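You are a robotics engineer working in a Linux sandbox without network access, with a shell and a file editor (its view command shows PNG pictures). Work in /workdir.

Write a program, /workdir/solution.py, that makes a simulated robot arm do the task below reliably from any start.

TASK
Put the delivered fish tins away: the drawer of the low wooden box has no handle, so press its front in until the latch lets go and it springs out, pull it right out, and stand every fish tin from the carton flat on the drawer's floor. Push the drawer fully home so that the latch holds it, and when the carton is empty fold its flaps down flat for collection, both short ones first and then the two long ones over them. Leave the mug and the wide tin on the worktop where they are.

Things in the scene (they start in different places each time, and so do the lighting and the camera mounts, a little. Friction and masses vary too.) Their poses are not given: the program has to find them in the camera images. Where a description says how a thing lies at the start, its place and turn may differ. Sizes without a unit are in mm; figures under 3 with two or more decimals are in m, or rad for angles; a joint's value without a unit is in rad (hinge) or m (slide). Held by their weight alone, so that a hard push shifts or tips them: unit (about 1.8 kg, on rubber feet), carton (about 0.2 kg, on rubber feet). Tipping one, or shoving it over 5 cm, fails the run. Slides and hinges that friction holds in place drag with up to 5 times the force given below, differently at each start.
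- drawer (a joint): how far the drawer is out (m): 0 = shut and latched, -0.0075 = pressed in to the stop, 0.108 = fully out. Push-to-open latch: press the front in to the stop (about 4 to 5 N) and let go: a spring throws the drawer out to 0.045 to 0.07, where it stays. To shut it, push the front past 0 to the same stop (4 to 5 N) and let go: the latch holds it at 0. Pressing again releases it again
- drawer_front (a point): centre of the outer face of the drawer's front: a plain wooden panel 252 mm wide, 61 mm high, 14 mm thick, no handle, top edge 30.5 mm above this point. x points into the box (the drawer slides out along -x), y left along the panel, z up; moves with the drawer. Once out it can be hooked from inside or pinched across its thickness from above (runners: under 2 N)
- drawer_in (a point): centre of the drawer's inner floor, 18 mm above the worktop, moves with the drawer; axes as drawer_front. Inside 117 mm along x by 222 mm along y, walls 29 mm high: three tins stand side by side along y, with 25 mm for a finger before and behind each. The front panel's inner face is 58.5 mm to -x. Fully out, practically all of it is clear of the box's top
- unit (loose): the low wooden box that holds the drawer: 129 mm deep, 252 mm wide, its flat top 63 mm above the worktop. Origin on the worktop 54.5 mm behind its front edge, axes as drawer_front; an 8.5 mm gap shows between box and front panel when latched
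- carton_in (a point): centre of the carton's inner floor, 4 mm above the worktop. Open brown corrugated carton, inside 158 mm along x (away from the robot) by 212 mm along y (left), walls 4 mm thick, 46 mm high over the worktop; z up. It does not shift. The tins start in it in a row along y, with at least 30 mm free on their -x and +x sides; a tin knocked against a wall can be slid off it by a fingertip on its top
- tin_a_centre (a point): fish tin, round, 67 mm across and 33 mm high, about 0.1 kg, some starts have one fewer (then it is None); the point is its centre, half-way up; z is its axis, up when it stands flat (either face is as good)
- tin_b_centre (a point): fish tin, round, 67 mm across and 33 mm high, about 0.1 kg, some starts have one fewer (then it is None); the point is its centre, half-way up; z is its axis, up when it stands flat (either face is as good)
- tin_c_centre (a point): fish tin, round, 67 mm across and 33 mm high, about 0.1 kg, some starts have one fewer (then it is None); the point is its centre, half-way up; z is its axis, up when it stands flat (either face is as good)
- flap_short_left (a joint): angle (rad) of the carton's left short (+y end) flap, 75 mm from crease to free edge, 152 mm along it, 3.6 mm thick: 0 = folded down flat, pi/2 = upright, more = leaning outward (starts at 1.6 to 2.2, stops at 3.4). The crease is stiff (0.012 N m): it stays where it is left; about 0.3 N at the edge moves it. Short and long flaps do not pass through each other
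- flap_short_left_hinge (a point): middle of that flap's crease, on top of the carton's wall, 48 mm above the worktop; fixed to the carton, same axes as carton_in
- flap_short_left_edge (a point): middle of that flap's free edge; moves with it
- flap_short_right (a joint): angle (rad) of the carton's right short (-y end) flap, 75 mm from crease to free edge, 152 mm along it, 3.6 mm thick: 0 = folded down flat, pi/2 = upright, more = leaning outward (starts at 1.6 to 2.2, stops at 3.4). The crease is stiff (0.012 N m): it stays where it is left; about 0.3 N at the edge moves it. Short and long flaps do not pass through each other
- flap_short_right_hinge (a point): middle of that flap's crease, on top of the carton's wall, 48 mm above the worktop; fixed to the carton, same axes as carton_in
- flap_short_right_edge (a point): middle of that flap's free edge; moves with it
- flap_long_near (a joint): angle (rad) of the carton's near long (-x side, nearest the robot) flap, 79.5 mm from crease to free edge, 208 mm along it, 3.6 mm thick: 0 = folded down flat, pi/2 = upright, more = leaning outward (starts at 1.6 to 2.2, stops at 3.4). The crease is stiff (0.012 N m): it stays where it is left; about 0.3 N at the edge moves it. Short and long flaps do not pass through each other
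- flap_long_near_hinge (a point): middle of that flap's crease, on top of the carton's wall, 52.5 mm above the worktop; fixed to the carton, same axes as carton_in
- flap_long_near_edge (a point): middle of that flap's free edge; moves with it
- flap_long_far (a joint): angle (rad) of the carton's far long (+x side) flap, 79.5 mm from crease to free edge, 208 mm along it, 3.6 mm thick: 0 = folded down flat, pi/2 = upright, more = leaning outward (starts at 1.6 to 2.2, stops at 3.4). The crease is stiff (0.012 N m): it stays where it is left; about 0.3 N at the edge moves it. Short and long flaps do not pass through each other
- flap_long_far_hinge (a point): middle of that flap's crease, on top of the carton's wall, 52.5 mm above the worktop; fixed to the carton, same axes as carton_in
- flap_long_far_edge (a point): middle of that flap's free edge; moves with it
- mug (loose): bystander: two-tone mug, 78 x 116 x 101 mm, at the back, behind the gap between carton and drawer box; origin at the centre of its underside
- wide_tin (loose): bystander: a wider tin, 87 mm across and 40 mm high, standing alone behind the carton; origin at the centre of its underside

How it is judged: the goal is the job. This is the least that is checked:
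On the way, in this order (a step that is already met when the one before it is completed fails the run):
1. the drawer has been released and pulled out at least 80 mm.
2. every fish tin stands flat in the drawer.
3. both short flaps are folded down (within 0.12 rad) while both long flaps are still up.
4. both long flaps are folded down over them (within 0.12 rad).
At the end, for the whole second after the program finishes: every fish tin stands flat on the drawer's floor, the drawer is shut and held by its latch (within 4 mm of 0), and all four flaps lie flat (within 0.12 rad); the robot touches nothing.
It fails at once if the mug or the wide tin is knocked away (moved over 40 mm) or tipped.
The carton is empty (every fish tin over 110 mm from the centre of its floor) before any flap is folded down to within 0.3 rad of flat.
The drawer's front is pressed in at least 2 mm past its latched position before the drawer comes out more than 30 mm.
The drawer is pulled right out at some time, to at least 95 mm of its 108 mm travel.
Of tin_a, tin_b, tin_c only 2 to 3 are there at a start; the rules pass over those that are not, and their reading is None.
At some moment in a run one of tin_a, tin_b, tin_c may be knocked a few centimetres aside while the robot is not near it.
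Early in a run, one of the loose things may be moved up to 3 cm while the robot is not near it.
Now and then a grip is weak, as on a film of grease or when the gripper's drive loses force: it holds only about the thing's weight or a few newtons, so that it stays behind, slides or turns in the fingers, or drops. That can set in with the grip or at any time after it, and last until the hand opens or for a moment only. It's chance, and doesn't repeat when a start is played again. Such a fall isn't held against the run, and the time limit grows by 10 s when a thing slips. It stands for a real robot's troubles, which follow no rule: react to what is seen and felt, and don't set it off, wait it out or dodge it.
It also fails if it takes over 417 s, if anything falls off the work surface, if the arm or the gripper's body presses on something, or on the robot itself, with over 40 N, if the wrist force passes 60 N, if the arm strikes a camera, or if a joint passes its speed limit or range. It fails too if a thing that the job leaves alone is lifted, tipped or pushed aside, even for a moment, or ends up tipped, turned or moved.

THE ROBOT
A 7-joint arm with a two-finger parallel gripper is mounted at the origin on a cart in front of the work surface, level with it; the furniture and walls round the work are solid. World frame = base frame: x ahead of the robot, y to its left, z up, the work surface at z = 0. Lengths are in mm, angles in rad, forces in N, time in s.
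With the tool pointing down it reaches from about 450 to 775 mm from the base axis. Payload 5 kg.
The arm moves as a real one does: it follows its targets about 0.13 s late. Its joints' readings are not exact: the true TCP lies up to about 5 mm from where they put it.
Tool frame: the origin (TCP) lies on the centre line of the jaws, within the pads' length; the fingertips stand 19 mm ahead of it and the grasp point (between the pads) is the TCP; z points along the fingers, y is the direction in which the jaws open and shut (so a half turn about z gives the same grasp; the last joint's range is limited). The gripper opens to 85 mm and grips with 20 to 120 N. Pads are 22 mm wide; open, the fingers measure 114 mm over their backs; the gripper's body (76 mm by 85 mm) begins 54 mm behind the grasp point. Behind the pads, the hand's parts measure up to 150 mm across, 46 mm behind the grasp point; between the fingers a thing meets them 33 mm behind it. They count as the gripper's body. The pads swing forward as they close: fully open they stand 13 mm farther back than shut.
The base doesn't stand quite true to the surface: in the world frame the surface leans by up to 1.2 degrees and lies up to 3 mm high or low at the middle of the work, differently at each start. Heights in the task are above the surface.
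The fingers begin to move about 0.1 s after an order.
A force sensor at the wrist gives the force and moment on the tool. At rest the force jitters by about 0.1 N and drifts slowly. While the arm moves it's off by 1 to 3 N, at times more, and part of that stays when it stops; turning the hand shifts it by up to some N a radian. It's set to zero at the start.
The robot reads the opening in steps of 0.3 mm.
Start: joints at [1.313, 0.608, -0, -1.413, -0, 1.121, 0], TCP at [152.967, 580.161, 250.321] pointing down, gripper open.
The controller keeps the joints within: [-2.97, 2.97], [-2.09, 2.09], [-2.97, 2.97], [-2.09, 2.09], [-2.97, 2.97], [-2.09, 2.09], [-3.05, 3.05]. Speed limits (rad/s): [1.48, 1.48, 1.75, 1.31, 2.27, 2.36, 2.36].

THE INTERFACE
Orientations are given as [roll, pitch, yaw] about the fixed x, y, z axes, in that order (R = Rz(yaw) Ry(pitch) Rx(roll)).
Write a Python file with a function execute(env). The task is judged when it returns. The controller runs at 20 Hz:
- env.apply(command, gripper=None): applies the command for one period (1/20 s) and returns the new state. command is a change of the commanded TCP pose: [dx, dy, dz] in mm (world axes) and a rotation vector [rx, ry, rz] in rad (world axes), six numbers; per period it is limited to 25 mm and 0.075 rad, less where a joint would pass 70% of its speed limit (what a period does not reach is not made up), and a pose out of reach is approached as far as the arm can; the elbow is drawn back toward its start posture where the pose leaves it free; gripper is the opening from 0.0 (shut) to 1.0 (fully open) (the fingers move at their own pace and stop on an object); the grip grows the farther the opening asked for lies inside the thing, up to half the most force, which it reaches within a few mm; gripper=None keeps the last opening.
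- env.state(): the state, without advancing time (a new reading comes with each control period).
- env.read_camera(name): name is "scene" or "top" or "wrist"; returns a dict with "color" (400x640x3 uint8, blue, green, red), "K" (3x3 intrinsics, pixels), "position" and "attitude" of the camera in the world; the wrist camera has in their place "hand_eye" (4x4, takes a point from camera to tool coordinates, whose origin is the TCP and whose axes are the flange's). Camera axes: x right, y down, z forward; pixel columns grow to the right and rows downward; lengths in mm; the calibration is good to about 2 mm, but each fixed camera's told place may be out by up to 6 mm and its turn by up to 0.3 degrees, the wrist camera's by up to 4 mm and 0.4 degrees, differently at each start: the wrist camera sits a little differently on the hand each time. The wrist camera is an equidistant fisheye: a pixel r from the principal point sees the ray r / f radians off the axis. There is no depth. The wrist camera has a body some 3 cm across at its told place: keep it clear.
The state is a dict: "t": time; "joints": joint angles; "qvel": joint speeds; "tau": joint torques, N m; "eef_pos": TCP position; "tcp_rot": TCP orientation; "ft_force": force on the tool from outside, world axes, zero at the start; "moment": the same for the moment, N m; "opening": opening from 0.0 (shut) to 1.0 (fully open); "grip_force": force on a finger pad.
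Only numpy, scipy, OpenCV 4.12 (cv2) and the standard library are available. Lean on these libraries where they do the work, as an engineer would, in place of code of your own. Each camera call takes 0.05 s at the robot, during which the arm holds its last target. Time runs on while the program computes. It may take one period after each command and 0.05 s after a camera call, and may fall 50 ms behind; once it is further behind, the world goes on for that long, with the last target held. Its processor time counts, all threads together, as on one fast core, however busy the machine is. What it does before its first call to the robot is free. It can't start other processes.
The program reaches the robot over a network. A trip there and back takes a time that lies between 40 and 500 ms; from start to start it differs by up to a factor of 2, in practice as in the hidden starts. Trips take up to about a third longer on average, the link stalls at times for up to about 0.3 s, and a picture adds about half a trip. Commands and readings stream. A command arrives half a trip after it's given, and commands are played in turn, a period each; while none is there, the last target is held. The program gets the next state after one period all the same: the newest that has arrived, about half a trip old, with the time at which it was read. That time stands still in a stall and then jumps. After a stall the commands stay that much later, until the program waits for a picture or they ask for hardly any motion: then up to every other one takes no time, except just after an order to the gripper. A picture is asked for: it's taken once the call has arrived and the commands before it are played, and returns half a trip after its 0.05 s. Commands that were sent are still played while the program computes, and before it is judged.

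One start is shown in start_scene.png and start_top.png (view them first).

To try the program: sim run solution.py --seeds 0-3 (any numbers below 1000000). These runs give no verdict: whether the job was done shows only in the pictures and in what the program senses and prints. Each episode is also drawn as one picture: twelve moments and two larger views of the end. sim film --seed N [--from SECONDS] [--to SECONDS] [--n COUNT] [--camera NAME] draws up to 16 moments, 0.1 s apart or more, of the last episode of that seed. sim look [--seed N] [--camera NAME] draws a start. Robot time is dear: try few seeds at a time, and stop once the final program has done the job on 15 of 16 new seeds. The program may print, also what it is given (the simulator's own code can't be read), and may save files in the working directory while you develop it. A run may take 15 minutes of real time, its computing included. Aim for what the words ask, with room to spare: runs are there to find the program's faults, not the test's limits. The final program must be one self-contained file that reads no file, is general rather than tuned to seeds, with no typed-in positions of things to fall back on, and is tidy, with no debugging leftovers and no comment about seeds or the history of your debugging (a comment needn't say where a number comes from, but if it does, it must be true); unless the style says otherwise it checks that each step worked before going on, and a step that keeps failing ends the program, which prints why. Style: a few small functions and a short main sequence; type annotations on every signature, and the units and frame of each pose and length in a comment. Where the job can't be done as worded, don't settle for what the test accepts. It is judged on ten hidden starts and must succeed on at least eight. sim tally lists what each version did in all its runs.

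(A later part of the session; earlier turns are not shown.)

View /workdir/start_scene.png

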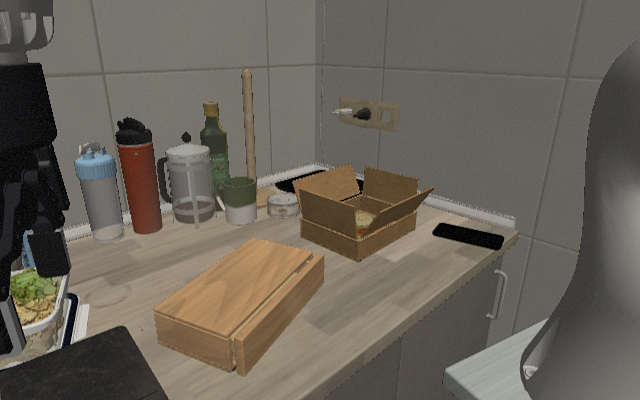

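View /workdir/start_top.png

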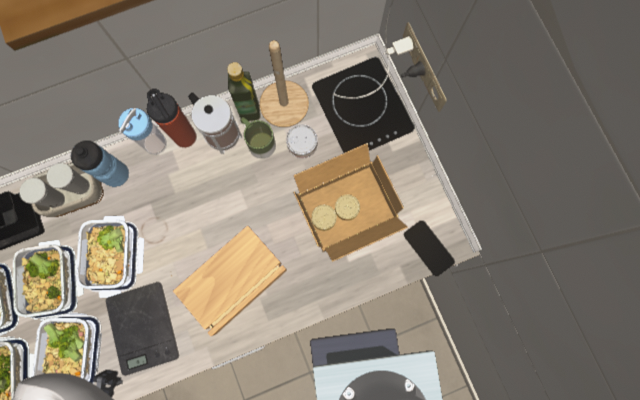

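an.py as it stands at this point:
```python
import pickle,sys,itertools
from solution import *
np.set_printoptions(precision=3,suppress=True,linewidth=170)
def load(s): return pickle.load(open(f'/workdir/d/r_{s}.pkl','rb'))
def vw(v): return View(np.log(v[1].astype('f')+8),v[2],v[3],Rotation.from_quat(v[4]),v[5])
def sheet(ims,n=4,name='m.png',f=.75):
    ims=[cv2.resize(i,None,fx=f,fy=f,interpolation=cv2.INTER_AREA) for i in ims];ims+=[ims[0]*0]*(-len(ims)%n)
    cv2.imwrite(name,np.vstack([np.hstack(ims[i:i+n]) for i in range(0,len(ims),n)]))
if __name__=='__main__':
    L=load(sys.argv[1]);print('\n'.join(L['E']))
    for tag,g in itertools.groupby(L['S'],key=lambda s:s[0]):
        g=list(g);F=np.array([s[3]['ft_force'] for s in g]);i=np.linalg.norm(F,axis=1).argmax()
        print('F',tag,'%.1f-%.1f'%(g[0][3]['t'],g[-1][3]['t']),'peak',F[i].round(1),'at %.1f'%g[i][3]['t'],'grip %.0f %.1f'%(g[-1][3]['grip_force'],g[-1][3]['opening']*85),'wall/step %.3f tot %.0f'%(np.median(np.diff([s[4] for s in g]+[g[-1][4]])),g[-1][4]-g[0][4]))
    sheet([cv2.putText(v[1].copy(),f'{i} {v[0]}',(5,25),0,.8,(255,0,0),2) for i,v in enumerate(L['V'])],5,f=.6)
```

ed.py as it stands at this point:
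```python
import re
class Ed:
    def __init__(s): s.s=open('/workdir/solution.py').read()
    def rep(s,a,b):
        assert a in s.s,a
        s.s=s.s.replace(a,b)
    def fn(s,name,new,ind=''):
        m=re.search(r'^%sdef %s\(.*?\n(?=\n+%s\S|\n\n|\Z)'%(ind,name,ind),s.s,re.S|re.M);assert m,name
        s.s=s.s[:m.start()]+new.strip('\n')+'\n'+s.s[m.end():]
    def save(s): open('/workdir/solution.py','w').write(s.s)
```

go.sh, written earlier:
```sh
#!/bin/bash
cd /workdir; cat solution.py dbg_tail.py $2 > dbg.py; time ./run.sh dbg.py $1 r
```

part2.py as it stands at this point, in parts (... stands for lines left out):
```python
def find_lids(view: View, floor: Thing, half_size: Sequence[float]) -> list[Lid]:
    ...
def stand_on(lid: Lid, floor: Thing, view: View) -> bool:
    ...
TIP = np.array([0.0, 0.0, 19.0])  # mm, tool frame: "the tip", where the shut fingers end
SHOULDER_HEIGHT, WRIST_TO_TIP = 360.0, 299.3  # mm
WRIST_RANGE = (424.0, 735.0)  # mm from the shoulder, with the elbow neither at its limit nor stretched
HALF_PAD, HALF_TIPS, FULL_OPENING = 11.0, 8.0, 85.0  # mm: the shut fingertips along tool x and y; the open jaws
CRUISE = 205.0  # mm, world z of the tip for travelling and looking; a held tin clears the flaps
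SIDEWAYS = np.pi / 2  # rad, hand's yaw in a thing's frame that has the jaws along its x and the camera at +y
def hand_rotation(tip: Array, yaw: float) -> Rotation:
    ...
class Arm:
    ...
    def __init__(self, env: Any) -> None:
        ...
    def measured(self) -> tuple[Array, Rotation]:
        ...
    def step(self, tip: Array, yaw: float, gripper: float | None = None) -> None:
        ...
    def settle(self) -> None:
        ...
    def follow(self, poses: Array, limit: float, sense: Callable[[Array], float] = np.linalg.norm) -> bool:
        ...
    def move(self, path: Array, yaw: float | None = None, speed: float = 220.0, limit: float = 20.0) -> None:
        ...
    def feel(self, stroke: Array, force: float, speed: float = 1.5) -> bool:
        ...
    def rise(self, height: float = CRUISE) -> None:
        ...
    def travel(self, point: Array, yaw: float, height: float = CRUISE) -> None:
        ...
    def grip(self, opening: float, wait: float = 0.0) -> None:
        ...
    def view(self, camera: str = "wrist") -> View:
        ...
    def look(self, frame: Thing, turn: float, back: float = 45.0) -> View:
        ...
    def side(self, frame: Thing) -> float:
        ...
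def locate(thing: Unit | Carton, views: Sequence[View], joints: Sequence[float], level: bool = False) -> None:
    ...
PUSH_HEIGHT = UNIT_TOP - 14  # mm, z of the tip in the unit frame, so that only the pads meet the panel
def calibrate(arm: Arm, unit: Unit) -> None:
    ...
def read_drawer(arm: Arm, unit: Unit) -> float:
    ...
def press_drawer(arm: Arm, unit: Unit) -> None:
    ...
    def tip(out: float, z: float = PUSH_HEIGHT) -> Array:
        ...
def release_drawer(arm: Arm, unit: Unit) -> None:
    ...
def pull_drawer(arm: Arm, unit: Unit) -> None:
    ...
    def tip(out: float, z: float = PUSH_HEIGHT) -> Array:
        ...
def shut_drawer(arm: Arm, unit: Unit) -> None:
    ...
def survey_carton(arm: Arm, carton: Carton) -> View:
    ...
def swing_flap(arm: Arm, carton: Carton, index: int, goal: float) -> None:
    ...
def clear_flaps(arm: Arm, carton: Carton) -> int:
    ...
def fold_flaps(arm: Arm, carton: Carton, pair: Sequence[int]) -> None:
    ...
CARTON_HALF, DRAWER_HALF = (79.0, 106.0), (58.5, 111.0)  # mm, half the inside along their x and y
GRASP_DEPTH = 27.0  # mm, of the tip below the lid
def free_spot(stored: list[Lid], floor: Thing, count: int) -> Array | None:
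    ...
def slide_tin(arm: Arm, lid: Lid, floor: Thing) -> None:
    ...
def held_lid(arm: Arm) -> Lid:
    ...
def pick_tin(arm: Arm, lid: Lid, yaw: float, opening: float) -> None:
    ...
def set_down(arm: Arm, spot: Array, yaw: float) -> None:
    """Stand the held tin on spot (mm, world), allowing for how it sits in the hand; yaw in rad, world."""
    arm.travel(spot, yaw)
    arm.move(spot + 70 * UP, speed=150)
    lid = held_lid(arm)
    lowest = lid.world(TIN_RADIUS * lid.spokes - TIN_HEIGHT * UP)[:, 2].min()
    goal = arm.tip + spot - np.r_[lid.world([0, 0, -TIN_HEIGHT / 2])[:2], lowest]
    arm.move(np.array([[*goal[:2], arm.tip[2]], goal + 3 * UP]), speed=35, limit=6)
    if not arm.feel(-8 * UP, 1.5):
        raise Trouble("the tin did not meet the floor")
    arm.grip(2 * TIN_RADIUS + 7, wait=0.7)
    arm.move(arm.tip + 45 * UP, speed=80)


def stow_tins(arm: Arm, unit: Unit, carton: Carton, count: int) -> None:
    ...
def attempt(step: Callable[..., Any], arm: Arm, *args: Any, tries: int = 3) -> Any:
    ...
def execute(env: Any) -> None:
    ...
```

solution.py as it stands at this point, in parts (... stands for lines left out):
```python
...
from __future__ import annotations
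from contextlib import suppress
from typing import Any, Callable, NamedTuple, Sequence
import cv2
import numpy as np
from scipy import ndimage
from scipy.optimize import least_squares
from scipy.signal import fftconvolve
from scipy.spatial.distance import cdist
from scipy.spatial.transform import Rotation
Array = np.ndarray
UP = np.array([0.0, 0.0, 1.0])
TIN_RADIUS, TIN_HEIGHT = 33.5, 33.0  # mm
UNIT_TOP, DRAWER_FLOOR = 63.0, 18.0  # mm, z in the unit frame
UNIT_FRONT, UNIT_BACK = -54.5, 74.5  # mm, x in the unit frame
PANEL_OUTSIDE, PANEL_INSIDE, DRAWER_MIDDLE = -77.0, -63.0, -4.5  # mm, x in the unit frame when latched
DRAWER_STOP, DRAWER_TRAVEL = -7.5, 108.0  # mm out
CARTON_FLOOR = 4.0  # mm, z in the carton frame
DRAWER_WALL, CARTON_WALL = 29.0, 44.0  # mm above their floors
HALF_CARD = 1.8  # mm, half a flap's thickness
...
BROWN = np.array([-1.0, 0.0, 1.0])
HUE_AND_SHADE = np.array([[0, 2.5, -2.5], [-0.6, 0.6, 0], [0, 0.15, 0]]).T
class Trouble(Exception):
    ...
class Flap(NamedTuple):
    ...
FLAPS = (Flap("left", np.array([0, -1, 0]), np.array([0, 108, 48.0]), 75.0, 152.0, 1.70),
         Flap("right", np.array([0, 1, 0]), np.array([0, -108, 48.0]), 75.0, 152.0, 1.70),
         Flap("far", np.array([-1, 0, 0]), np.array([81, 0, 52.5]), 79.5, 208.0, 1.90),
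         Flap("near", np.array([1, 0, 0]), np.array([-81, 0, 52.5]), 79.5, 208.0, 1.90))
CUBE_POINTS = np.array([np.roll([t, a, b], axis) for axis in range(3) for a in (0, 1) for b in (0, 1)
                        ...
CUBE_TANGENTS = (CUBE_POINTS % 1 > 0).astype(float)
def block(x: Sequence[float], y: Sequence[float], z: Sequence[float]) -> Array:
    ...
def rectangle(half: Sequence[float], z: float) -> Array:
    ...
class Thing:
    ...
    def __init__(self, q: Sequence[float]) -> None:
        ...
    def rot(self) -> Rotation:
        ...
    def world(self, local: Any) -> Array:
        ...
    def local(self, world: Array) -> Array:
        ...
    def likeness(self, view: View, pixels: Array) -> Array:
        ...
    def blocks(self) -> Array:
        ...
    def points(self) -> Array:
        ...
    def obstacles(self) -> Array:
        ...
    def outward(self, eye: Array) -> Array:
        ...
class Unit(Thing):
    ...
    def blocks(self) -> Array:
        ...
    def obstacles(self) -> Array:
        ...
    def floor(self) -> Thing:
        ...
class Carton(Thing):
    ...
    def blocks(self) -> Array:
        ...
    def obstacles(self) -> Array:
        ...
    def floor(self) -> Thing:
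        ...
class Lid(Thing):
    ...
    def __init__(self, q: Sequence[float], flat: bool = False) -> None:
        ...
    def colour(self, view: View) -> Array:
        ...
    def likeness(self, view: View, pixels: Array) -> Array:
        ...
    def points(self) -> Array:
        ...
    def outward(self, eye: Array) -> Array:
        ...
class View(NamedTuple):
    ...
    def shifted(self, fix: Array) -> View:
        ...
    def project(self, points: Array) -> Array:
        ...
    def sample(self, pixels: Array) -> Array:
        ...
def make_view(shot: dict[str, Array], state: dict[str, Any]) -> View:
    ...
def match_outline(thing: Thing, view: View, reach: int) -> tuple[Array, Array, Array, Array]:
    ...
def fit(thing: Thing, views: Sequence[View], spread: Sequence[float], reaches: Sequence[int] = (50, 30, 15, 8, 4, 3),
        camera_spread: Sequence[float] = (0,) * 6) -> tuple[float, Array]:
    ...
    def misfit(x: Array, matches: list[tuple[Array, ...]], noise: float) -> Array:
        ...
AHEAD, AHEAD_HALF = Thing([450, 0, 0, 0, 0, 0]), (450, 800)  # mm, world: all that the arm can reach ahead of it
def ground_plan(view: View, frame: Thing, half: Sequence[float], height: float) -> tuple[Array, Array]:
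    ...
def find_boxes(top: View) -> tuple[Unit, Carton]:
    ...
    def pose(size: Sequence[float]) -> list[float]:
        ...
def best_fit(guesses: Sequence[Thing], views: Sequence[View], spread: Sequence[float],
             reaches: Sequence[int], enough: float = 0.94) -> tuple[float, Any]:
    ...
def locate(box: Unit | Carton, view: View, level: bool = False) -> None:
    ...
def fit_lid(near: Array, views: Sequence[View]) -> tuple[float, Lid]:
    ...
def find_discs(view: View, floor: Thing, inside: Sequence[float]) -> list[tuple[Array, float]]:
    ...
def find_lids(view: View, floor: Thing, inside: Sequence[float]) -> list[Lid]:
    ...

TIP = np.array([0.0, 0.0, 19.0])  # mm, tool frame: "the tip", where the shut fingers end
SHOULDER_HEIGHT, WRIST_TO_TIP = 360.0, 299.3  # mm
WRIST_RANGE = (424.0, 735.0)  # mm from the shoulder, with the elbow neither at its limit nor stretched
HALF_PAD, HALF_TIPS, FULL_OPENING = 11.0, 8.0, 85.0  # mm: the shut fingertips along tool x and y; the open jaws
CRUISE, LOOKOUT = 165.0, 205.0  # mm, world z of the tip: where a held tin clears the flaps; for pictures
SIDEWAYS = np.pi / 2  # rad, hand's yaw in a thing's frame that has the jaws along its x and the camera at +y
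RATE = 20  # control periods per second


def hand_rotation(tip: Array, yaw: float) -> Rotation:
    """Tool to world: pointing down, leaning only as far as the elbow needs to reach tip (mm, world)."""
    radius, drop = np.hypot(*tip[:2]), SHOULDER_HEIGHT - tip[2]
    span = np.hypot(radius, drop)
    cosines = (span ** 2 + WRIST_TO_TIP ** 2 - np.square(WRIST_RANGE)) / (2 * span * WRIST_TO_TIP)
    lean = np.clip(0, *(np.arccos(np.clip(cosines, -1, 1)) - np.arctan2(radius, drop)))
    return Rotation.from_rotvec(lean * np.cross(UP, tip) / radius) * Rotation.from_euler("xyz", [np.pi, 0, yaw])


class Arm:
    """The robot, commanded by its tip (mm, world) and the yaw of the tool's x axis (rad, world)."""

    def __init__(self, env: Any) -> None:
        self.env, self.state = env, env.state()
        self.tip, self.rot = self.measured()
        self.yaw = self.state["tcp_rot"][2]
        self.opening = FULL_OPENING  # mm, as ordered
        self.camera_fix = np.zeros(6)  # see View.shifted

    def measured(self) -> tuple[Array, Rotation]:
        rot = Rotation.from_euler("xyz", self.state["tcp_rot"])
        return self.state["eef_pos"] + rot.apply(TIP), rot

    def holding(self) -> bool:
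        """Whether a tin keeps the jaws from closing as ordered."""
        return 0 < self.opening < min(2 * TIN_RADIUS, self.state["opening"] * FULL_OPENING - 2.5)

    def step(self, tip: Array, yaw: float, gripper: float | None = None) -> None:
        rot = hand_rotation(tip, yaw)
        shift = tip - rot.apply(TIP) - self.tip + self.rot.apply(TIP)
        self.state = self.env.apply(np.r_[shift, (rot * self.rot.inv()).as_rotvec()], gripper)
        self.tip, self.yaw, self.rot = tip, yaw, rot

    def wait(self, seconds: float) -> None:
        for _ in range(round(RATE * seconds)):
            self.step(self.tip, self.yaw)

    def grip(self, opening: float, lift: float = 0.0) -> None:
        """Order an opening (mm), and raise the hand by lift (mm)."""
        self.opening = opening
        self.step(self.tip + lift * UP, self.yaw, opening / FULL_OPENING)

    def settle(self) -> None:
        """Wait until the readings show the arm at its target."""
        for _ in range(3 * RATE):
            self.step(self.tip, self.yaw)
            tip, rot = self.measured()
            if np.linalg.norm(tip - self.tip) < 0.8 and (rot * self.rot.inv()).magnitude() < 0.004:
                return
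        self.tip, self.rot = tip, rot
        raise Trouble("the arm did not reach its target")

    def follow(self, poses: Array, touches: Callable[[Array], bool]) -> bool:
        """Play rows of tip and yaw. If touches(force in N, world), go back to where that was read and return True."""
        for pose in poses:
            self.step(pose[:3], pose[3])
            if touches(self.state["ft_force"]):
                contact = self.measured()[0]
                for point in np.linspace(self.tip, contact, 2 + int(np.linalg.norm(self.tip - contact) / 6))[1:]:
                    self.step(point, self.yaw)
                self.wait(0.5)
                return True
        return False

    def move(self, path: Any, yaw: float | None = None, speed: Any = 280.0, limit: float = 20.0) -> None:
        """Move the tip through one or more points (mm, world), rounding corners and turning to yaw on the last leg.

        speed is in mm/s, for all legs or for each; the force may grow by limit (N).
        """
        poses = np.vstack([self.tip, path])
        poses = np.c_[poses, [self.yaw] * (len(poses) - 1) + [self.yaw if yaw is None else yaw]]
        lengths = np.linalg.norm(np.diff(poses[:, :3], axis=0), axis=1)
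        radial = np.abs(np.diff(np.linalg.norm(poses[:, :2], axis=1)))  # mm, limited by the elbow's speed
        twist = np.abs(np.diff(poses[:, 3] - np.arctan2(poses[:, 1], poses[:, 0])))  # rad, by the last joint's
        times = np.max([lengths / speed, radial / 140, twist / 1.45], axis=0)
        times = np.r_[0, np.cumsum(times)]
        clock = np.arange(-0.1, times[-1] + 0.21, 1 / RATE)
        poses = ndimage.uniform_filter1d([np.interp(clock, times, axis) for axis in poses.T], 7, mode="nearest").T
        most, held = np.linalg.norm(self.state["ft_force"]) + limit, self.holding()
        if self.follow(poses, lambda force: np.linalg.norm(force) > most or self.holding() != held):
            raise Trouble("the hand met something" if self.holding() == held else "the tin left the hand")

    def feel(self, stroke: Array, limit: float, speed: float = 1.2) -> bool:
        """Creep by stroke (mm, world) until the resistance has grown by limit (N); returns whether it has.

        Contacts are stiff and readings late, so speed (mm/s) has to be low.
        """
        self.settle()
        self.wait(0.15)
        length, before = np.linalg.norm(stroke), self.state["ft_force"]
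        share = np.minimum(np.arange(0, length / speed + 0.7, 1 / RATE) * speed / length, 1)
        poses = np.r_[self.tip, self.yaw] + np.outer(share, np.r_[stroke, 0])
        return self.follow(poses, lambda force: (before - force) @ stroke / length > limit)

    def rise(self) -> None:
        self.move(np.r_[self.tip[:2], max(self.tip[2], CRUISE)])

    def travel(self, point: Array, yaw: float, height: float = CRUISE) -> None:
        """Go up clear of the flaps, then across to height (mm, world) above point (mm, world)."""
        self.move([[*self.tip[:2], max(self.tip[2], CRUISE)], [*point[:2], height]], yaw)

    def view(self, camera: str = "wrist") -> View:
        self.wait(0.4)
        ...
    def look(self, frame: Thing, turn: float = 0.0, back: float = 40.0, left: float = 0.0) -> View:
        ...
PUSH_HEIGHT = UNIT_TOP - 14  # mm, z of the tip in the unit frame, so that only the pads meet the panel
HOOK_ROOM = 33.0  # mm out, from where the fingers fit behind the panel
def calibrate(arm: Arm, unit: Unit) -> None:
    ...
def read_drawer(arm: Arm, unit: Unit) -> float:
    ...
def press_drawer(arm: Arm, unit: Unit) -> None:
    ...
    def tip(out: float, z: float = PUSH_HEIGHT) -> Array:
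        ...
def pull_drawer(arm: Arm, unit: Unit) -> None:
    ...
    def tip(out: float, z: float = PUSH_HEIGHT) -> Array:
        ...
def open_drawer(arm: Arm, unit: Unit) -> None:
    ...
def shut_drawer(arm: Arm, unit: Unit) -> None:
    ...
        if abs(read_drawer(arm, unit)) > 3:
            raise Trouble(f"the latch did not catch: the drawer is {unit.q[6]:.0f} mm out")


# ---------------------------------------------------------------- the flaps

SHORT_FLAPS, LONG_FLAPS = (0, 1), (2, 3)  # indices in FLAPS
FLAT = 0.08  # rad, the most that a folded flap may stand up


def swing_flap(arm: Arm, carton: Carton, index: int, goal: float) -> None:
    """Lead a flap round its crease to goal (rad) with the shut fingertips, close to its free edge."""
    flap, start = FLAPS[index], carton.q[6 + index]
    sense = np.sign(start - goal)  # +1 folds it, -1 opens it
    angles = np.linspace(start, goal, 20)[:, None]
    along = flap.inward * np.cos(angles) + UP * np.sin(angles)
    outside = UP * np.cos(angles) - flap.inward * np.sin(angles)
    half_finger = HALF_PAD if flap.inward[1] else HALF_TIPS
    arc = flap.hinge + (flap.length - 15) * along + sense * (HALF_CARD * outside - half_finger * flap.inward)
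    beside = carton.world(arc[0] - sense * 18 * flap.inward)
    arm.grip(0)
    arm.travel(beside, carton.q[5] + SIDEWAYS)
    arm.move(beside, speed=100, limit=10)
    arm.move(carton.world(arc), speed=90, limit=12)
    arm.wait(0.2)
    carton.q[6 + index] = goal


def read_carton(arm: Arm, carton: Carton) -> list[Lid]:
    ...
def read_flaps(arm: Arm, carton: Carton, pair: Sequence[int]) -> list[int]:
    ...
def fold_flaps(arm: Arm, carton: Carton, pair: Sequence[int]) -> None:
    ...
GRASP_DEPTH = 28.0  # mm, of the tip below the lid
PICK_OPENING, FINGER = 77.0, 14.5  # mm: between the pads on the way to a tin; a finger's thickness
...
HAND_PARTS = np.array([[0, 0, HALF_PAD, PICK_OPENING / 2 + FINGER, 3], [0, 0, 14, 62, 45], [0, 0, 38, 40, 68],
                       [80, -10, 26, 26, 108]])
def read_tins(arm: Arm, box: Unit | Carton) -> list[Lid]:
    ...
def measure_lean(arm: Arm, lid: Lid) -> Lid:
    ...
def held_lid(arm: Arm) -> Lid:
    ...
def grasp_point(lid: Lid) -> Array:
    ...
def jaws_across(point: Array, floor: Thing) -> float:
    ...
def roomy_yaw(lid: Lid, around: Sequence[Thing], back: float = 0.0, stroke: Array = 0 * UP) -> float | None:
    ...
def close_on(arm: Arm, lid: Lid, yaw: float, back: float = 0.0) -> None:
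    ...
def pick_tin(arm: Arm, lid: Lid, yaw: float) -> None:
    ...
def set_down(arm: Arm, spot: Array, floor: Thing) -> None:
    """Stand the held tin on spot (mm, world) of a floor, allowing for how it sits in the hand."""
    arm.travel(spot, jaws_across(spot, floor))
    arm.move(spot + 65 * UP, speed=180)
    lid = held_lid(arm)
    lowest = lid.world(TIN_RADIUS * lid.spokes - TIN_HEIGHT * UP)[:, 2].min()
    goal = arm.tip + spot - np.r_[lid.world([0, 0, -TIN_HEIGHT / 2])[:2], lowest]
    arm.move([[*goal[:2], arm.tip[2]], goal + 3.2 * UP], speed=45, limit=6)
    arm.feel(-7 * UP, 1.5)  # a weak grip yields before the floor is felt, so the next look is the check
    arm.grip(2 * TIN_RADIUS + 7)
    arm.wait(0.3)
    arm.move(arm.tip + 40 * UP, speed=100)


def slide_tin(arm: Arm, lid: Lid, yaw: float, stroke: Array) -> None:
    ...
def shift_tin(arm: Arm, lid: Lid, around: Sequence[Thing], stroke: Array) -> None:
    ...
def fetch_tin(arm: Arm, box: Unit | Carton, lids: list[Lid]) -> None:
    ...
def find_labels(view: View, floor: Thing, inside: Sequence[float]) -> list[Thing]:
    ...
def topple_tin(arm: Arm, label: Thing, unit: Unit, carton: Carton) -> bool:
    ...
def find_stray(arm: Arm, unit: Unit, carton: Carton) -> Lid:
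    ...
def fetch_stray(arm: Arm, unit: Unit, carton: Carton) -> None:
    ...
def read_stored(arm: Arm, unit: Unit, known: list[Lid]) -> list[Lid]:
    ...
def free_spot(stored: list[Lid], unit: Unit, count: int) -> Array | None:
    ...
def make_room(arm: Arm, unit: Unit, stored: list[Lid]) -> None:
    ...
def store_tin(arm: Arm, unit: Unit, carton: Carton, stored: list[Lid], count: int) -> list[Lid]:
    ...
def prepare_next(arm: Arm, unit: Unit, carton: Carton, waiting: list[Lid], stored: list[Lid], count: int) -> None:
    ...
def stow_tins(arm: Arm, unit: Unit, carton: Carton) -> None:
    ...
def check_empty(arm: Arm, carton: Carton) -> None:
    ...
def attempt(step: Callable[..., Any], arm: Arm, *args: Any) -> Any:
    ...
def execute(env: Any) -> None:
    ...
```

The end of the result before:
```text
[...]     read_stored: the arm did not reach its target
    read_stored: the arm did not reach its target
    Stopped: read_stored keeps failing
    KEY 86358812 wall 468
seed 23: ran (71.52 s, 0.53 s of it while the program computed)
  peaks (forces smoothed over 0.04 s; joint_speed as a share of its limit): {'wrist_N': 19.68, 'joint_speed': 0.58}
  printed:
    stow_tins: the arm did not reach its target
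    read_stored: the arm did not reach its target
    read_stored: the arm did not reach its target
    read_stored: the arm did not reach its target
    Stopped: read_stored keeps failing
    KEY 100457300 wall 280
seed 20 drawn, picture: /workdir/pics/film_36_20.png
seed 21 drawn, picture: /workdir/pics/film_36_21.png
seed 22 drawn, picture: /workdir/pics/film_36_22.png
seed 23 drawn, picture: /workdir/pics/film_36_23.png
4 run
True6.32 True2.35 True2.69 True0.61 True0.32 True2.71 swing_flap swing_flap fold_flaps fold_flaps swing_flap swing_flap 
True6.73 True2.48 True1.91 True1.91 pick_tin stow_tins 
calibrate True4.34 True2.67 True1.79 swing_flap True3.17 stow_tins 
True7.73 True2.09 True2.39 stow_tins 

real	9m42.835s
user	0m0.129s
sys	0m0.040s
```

```bash
cd /workdir; python3 - <<'E'
from an import *
for s in (20,23):
    S=load(s)['S'];R=[hand_rotation(x[1],x[2]) for x in S];print(max((a*b.inv()).magnitude() for a,b in zip(R[1:],R)))
print('\n'.join(e for e in load(22)['E'][:12]))
L=load(21);t=[float(e.split()[0]) for e in L['E'] if 'TROUBLE pick' in e][0];print([e for e in L['E'] if abs(float(e.split()[0])-t)<1.5]);print([(round(x[3]['grip_force']),round(x[3]['opening']*85)) for x in L['S'] if t-2.5<x[3]['t']<t+1][::3])
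from ed import Ed
e=Ed()
e.rep("radial / 140, twist / 1.45]","radial / 140, twist / 1.45, np.abs(np.diff(poses[:, 3])) / 1.35]")
e.rep('''        self.tip, self.rot = tip, rot
        raise''','''        self.tip, self.yaw, self.rot = tip, self.yaw + (rot * self.rot.inv()).as_rotvec()[2], rot
        raise''')
e.save()
E
awk 'length>120' solution.py
./go.sh 20-23; for s in 20 21 22 23; do python3 an.py $s | grep "feel\|> s[hlw]\|TROUB" | awk '{printf "%s ", ($2=="feel")? $3 $4 : $3}'; echo; cp m.png m$s.png; done
```

```text
0.08770399650299565
0.08950018002909896
0.9   fit Unit v0 1 0.98 [473.299 353.279   0.      0.      0.      0.596   0.   ] 
0.9   fit Unit v0 1 0.98 [473.339 353.219   0.      0.      0.      0.595   0.   ] 
0.9   fit Carton v0 1 0.37 [591.98    1.002   0.      0.      0.      0.001   1.9     1.9     1.9     1.9  ] 
0.9   fit Carton v0 1 1.00 [588.306   0.009   0.      0.      0.      0.019   1.667   1.716   2.033   2.012] 
0.9 > calibrate
9.3   fit Unit v3 3 0.66 [482.923 355.667  -0.947  -0.004  -0.003   0.608   0.   ] [ 3.236  4.312  0.03  -0.008  0.001 -0.   ]
9.3 TROUBLE calibrate the views of the unit disagree
9.7 > calibrate
18.5   fit Unit v6 3 0.95 [492.062 350.512  -2.973  -0.001  -0.      0.607   0.   ] [-1.506 -0.668 -0.027  0.004  0.002  0.001]
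24.8   feel True 4.34 [475.623 339.139  64.182]
24.8 > read_drawer
27.2   fit Unit v7 1 0.92 [492.002 351.012   1.184  -0.001  -0.      0.609   0.699] 
['71.4   fit Lid v13 1 1.00 [576.674   5.266  52.923   0.      0.     -1.234] ', '72.6 TROUBLE pick_tin the grip does not hold the tin']
[(66, 64), (28, 65), (19, 65), (18, 65), (18, 65), (18, 65), (18, 65), (18, 65), (18, 65), (18, 65), (18, 65), (18, 65), (18, 65), (0, 71), (0, 77), (0, 77), (0, 77), (0, 77), (0, 77), (0, 77)]
seed 20: ran (125.37 s, 0.99 s of it while the program computed)
  peaks (forces smoothed over 0.04 s; joint_speed as a share of its limit): {'wrist_N': 18.15, 'joint_speed': 0.6}
  printed:
    Done: tins put away, drawer latched, carton folded.
    KEY 87080159 wall 442
seed 21: stopped at 111.65 s: the arm or the gripper's body pressed on something with over 40 N (arm wrist1 on wall_x1_c0) (111.65 s, 1.34 s of it while the program computed)
  peaks (forces smoothed over 0.04 s; joint_speed as a share of its limit): {'wrist_N': 16.15, 'joint_speed': 0.58}
  printed:
    KEY 85962939 wall 404
seed 22: ran (150.12 s, 1.38 s of it while the program computed)
  peaks (forces smoothed over 0.04 s; joint_speed as a share of its limit): {'wrist_N': 19.91, 'joint_speed': 0.59}
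  printed:
    calibrate: the views of the unit disagree
    Done: tins put away, drawer latched, carton folded.
    KEY 86358812 wall 551
seed 23: ran (130.85 s, 1.36 s of it while the program computed)
  peaks (forces smoothed over 0.04 s; joint_speed as a share of its limit): {'wrist_N': 19.05, 'joint_speed': 0.59}
  printed:
    Done: tins put away, drawer latched, carton folded.
    KEY 100457300 wall 443
seed 20 drawn, picture: /workdir/pics/film_40_20.png
seed 21 drawn, picture: /workdir/pics/film_40_21.png
seed 22 drawn, picture: /workdir/pics/film_40_22.png
seed 23 drawn, picture: /workdir/pics/film_40_23.png
4 run
True6.32 True2.44 True2.86 True0.52 True0.59 True2.57 swing_flap swing_flap swing_flap swing_flap 
True6.74 True2.58 True1.95 True2.28 True2.52 True2.78 swing_flap swing_flap 
calibrate True4.32 True2.60 True1.96 swing_flap True3.14 True3.53 True3.05 swing_flap swing_flap swing_flap swing_flap 
True7.74 True2.15 True2.29 True0.71 True0.40 True2.37 swing_flap swing_flap swing_flap swing_flap 

real	9m33.493s
user	0m0.106s
sys	0m0.024s
```

```bash
cd /workdir; python3 - <<'E'
from an import *
for s in (20,21,22,23,7,10):
    S=load(s)['S'];P=np.array([x[3]['eef_pos'] for x in S]+[x[1] for x in S[-12:]]);d=(P[:,1]+312-(P[:,0]-387)*.288)*.96;tags=[x[0] for x in S+S[-12:]]
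    print(s,{t:int(min(a for a,b in zip(d,tags) if b==t)) for t in ('swing_flap','pick_tin')},[f[3] for f in load(s)['F'] if f[0]=='Carton'][-1][:6])
    if s==21: print(d[-22:].round(),P[-13])
E
```

View /workdir/pics/film_40_21.png

```text
20 {'swing_flap': 91, 'pick_tin': 240} [570.85   -7.882   6.099  -0.015  -0.014   0.11 ]
21 {'swing_flap': 51, 'pick_tin': 149} [573.449 -49.159   5.797  -0.005   0.011   0.337]
[240. 232. 219. 208. 193. 179. 167. 151. 137. 126. 146. 132. 118. 104.  91.  79.  70.  62.  57.  53.  52.  52.] [ 599.666 -119.803  184.042]
22 {'swing_flap': 106, 'pick_tin': 179} [591.522   6.767   1.909  -0.007  -0.002   0.026]
23 {'swing_flap': 106, 'pick_tin': 226} [581.88    9.951   7.238  -0.017  -0.012   0.12 ]
7 {'swing_flap': 99, 'pick_tin': 188} [576.374  12.012   2.773   0.011  -0.015   0.132]
10 {'swing_flap': 114, 'pick_tin': 177} [572.642  -5.527   3.158   0.006   0.011  -0.254]
```

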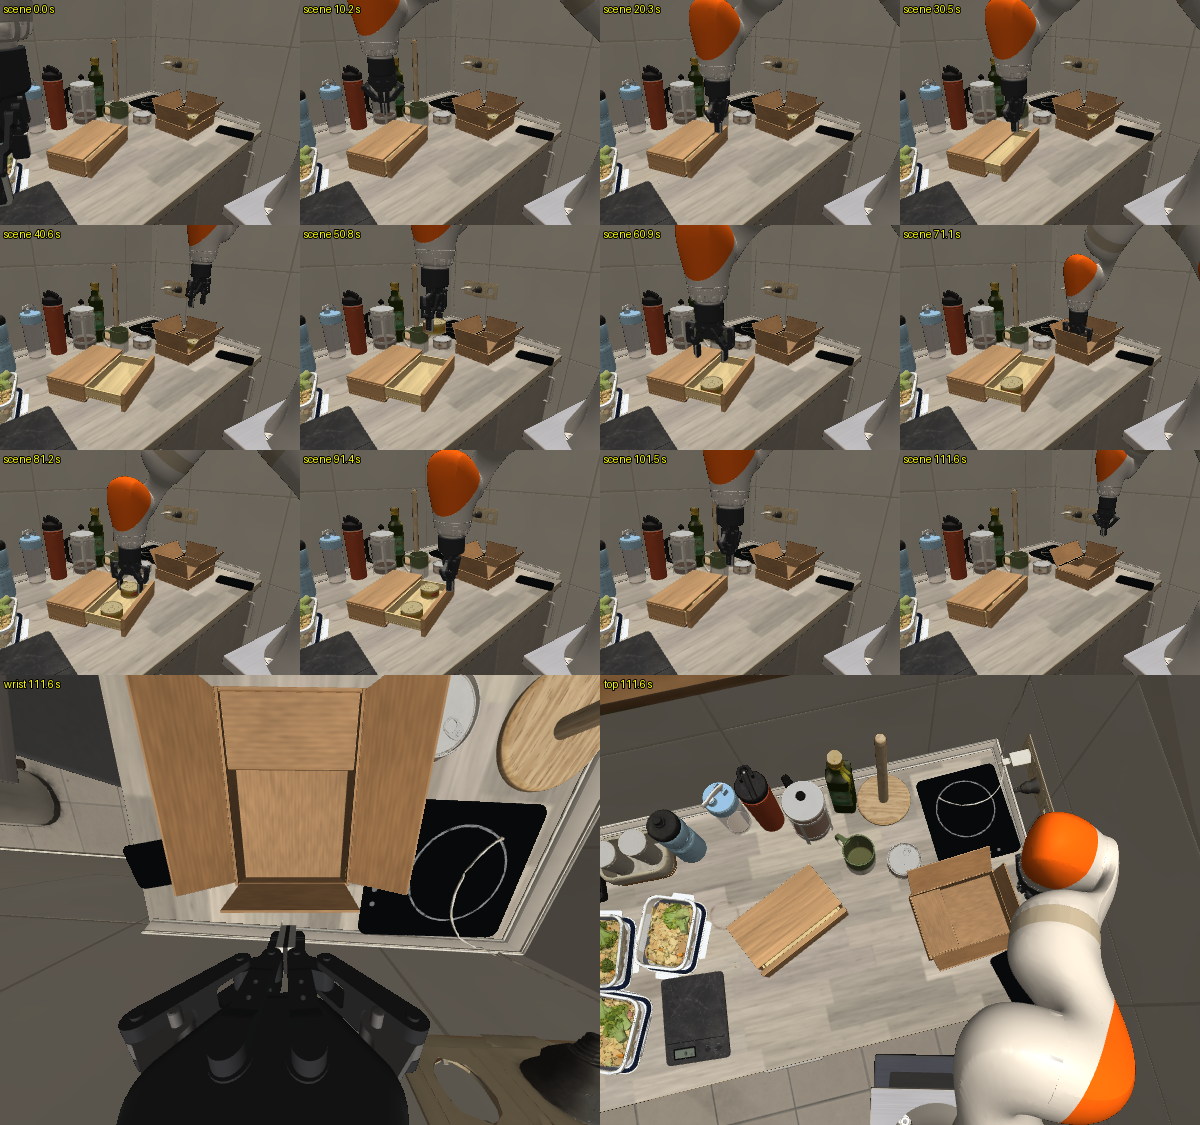

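```bash
cd /workdir; python3 - <<'E'
from ed import Ed
e=Ed()
e.rep('''def hand_rotation(tip: Array, yaw: float) -> Rotation:
    """Tool to world: pointing down, leaning only as far as the elbow needs to reach tip (mm, world)."""''','''def hand_rotation(tip: Array, yaw: float, pitch: float) -> Rotation:
    """Tool to world: down, with yaw and pitch as in Arm, leaning as far as the elbow needs for tip (mm, world)."""''')
e.rep("[np.pi, 0, yaw]","[np.pi, pitch, yaw]")
e.rep('''    """The robot, commanded by its tip (mm, world) and the yaw of the tool's x axis (rad, world)."""''','''    """The robot, commanded by tip (mm, world), yaw (rad, of tool x in the world) and pitch (rad, camera side down)."""''')
e.rep('self.yaw = self.state["tcp_rot"][2]','self.yaw, self.pitch = self.state["tcp_rot"][2], 0.0')
e.rep("yaw: float, gripper:","yaw: float, pitch: float, gripper:");e.rep("hand_rotation(tip, yaw)","hand_rotation(tip, yaw, pitch)")
e.rep("self.tip, self.yaw, self.rot = tip, yaw, rot","self.tip, self.yaw, self.pitch, self.rot = tip, yaw, pitch, rot")
e.rep("self.step(self.tip, self.yaw)","self.step(self.tip, self.yaw, self.pitch)");e.rep("self.step(point, self.yaw)","self.step(point, self.yaw, self.pitch)")
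e.rep("self.yaw, opening /","self.yaw, self.pitch, opening /");e.rep("pose[:3], pose[3])","pose[:3], *pose[3:])")
e.rep("Play rows of tip and yaw. If touches(force in N, world), go back to where that was read and return True.","Play rows of tip, yaw, pitch. If touches(force in N, world), go back to where it did and return True.")
e.rep("np.r_[self.tip, self.yaw] + np.outer(share, np.r_[stroke, 0])","np.r_[self.tip, self.yaw, self.pitch] + np.outer(share, np.r_[stroke, 0, 0])")
e.fn('move','''
    def move(self, path: Any, yaw: float | None = None, pitch: float = 0.0, speed: Any = 280.0,
             limit: float = 20.0) -> None:
        """Move the tip through one or more points (mm, world), rounding the corners.

        Given a yaw, it takes yaw and pitch on the last leg. speed is in mm/s, for all legs or for each.
        The force may grow by limit (N).
        """
        points = np.vstack([self.tip, path])
        angles = np.tile([self.yaw, self.pitch], (len(points), 1))
        if yaw is not None:
            angles[-1] = yaw, pitch
        radius, bearing = np.hypot(points[:, 0], points[:, 1]), np.arctan2(points[:, 1], points[:, 0])
        turning = np.abs(np.diff(np.c_[radius, angles[:, 0] - bearing, angles], axis=0)) / TOP_RATES
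        running = np.linalg.norm(np.diff(points, axis=0), axis=1) / speed
        times = np.r_[0, np.cumsum(np.maximum(running, turning.max(axis=1)))]
        clock = np.arange(-0.1, times[-1] + 0.21, 1 / RATE)
        poses = [np.interp(clock, times, axis) for axis in np.c_[points, angles].T]
        poses = ndimage.uniform_filter1d(poses, 7, mode="nearest").T
        most, held = np.linalg.norm(self.state["ft_force"]) + limit, self.holding()
        if self.follow(poses, lambda force: np.linalg.norm(force) > most or self.holding() != held):
            raise Trouble("the hand met something" if self.holding() == held else "the tin left the hand")
''','    ')
e.rep("RATE = 20  #","TOP_RATES = (140.0, 1.45, 1.35, 0.45)  # mm/s away from the base (elbow); rad/s of the last joint, yaw and pitch\nRATE = 20  #")
e.rep('''    half_finger = HALF_PAD if flap.inward[1] else HALF_TIPS
    arc = flap.hinge + (flap.length - 15) * along + sense * (HALF_CARD * outside - half_finger * flap.inward)
''','''    lean, half_finger = (END_LEAN, HALF_PAD) if index in SHORT_FLAPS else (0.0, HALF_TIPS)
    corner = half_finger * (flap.inward * np.cos(lean) - UP * np.sin(lean))
    arc = flap.hinge + (flap.length - 15) * along + sense * (HALF_CARD * outside - corner)
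''')
e.rep("carton.q[5] + SIDEWAYS)","carton.q[5] + SIDEWAYS, pitch=lean * flap.inward[1])")
e.rep("may stand up\n","may stand up\nEND_LEAN = 0.3  # rad, of the hand at the carton's ends, which keeps the wrist over it and off a wall beside it\n")
e.rep("height: float = CRUISE) -> None:","height: float = CRUISE, pitch: float = 0.0) -> None:");e.rep("[*point[:2], height]], yaw)","[*point[:2], height]], yaw, pitch)")
e.rep("goal + 3.2 * UP","goal + 4 * UP");e.rep("-7 * UP, 1.5","-8 * UP, 1.5")
e.save()
E
awk 'length>120' solution.py; grep -c "def move" solution.py; sed -n '/def move/,/def feel/p' solution.py | wc -l
./go.sh 21,8; python3 - <<'E'
from an import *
ims=[]
for s in (21,8):
  L=load(s);F=[x for x in L['S'] if x[0]=='swing_flap'];print(max(np.linalg.norm(x[3]['ft_force']) for x in F),[f[3][6:] for f in L['F'] if f[0]=='Carton'][2:4])
  c=Carton([f[3] for f in L['F'] if f[0]=='Carton'][-1])
  for i,fl in ((-2,FLAPS[:2]),(-1,FLAPS[2:])):
    v=vw(L['V'][i]);im=cv2.resize(L['V'][i][1],None,fx=4,fy=4,interpolation=cv2.INTER_CUBIC)
    for a,col in ((0,(255,0,0)),(.12,(0,0,255)),(-.12,(0,255,0))):
        for f in fl:
            for sx in (-1,1):
                p=v.project(c.world(f.hinge+f.length*(f.inward*np.cos(a)+UP*np.sin(a))+np.cross(f.inward,UP)*f.width/2*sx+1.8*UP));cv2.circle(im,tuple(np.round(p*4+1.5).astype(int).tolist()),3,col,-1)
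    ims.append(im[0:850,1250:2250])
sheet(ims,2,'m1.png',1)
E
```

View /workdir/m1.png

```text
1
23
seed 21: ran (133.67 s, 1.45 s of it while the program computed)
  peaks (forces smoothed over 0.04 s; joint_speed as a share of its limit): {'wrist_N': 15.13, 'joint_speed': 0.59}
  printed:
    Done: tins put away, drawer latched, carton folded.
    KEY 85962939 wall 525
seed 8: ran (164.95 s, 0.8 s of it while the program computed)
  peaks (forces smoothed over 0.04 s; joint_speed as a share of its limit): {'wrist_N': 14.16, 'joint_speed': 0.59}
  printed:
    Done: tins put away, drawer latched, carton folded.
    KEY 88672176 wall 677
seed 8 drawn, picture: /workdir/pics/film_42_8.png
seed 21 drawn, picture: /workdir/pics/film_42_21.png
2 run
3.555768492271673 [array([1.842, 1.759, 1.967, 2.127]), array([1.841, 1.761, 1.962, 2.117])]
3.0070658486835744 [array([1.697, 1.63 , 2.036, 1.994]), array([1.952, 1.911, 2.036, 1.992])]

real	11m36.020s
user	0m0.133s
sys	0m0.040s
```

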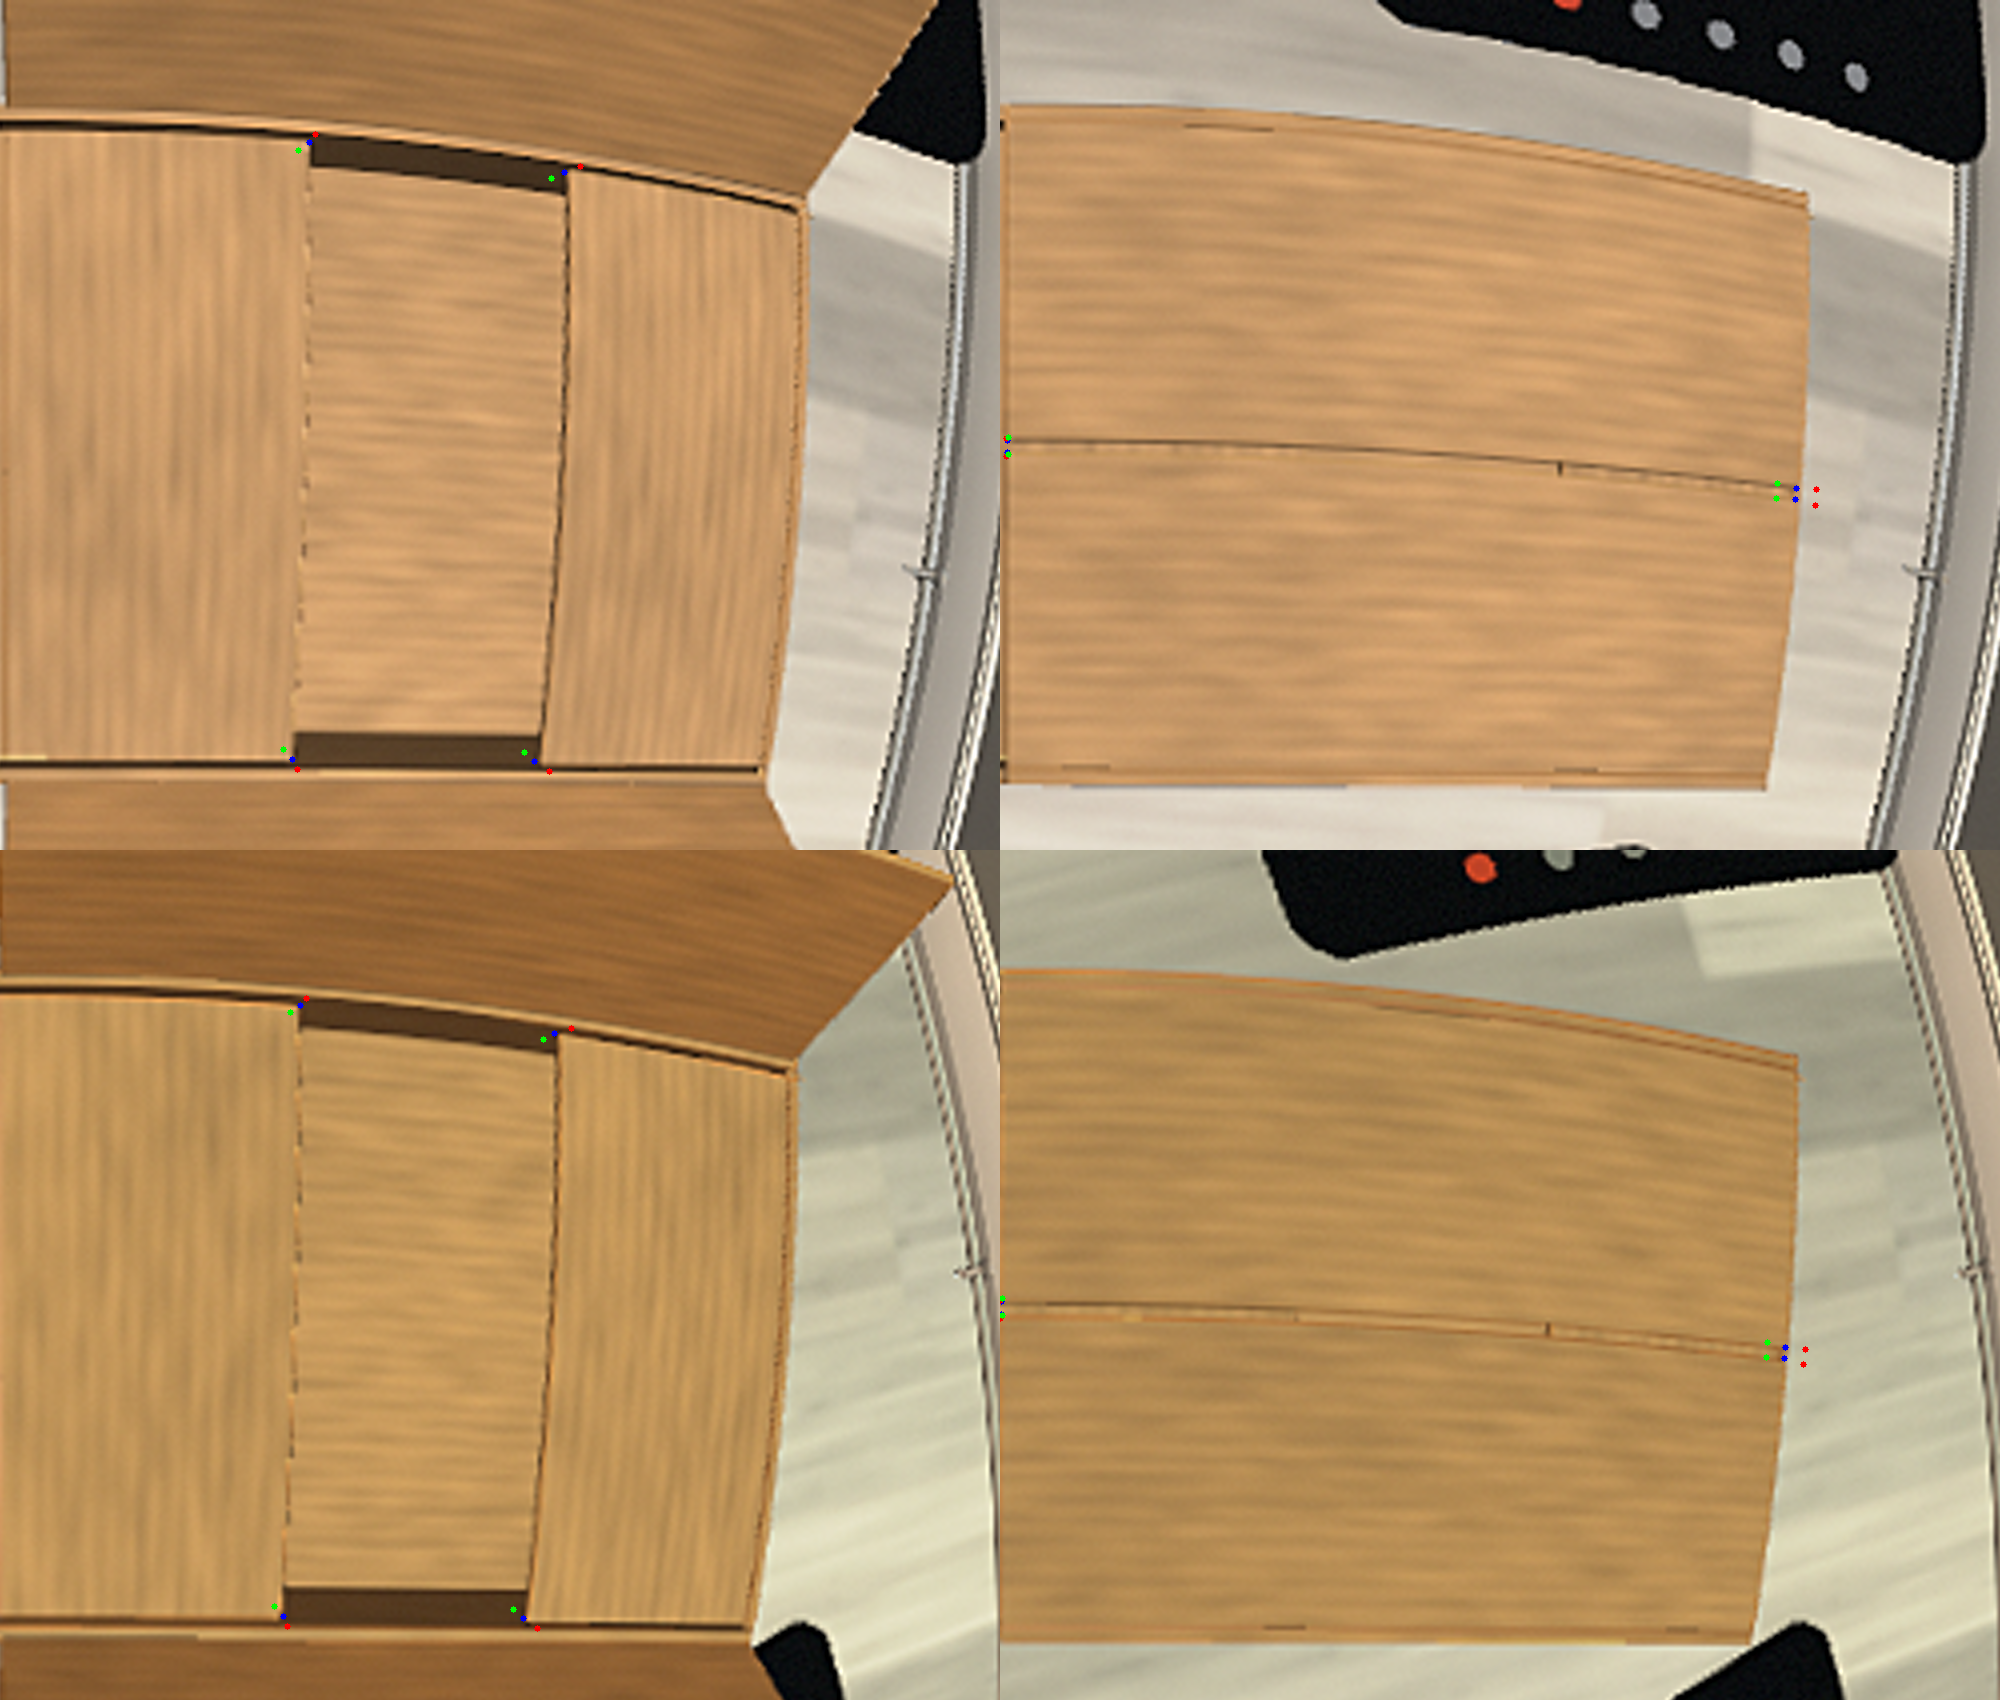

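```bash
cd /workdir; md5sum solution.py; time sim run solution.py --seeds 100-103; time sim run solution.py --seeds 104-107
```

```text
f39b44729e47123fd0b6ccdef78ccac8  solution.py
seed 100: ran (181.3 s, 1.18 s of it while the program computed)
  peaks (forces smoothed over 0.04 s; joint_speed as a share of its limit): {'wrist_N': 21.27, 'joint_speed': 0.59}
  printed:
    Done: tins put away, drawer latched, carton folded.
seed 101: ran (145.07 s, 1.31 s of it while the program computed)
  peaks (forces smoothed over 0.04 s; joint_speed as a share of its limit): {'wrist_N': 12.47, 'joint_speed': 0.58}
  printed:
    stow_tins: the grip does not hold the tin
    Done: tins put away, drawer latched, carton folded.
seed 102: ran (130.86 s, 0.69 s of it while the program computed)
  peaks (forces smoothed over 0.04 s; joint_speed as a share of its limit): {'wrist_N': 14.73, 'joint_speed': 0.63}
  printed:
    Done: tins put away, drawer latched, carton folded.
seed 103: ran (131.69 s, 1.16 s of it while the program computed)
  peaks (forces smoothed over 0.04 s; joint_speed as a share of its limit): {'wrist_N': 13.66, 'joint_speed': 0.59}
  printed:
    Done: tins put away, drawer latched, carton folded.
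seed 100 drawn, picture: /workdir/pics/film_46_100.png
seed 101 drawn, picture: /workdir/pics/film_46_101.png
seed 102 drawn, picture: /workdir/pics/film_46_102.png
seed 103 drawn, picture: /workdir/pics/film_46_103.png
4 run
seed 104: ran (136.61 s, 1.13 s of it while the program computed)
  peaks (forces smoothed over 0.04 s; joint_speed as a share of its limit): {'wrist_N': 14.32, 'joint_speed': 0.59}
  printed:
    Done: tins put away, drawer latched, carton folded.
seed 105: ran (192.78 s, 2.36 s of it while the program computed)
  peaks (forces smoothed over 0.04 s; joint_speed as a share of its limit): {'wrist_N': 18.01, 'joint_speed': 0.6}
  printed:
    stow_tins: the grip does not hold the tin
    stow_tins: the grip does not hold the tin
    Done: tins put away, drawer latched, carton folded.
seed 106: ran (170.31 s, 1.06 s of it while the program computed)
  peaks (forces smoothed over 0.04 s; joint_speed as a share of its limit): {'wrist_N': 13.15, 'joint_speed': 0.59}
  printed:
    Done: tins put away, drawer latched, carton folded.
seed 107: ran (169.2 s, 1.22 s of it while the program computed)
  peaks (forces smoothed over 0.04 s; joint_speed as a share of its limit): {'wrist_N': 21.19, 'joint_speed': 0.63}
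  printed:
    Done: tins put away, drawer latched, carton folded.
seed 104 drawn, picture: /workdir/pics/film_50_104.png
seed 105 drawn, picture: /workdir/pics/film_50_105.png
seed 106 drawn, picture: /workdir/pics/film_50_106.png
seed 107 drawn, picture: /workdir/pics/film_50_107.png
4 run

real	13m29.782s
user	0m0.064s
sys	0m0.012s

real	14m6.164s
user	0m0.061s
sys	0m0.042s
```

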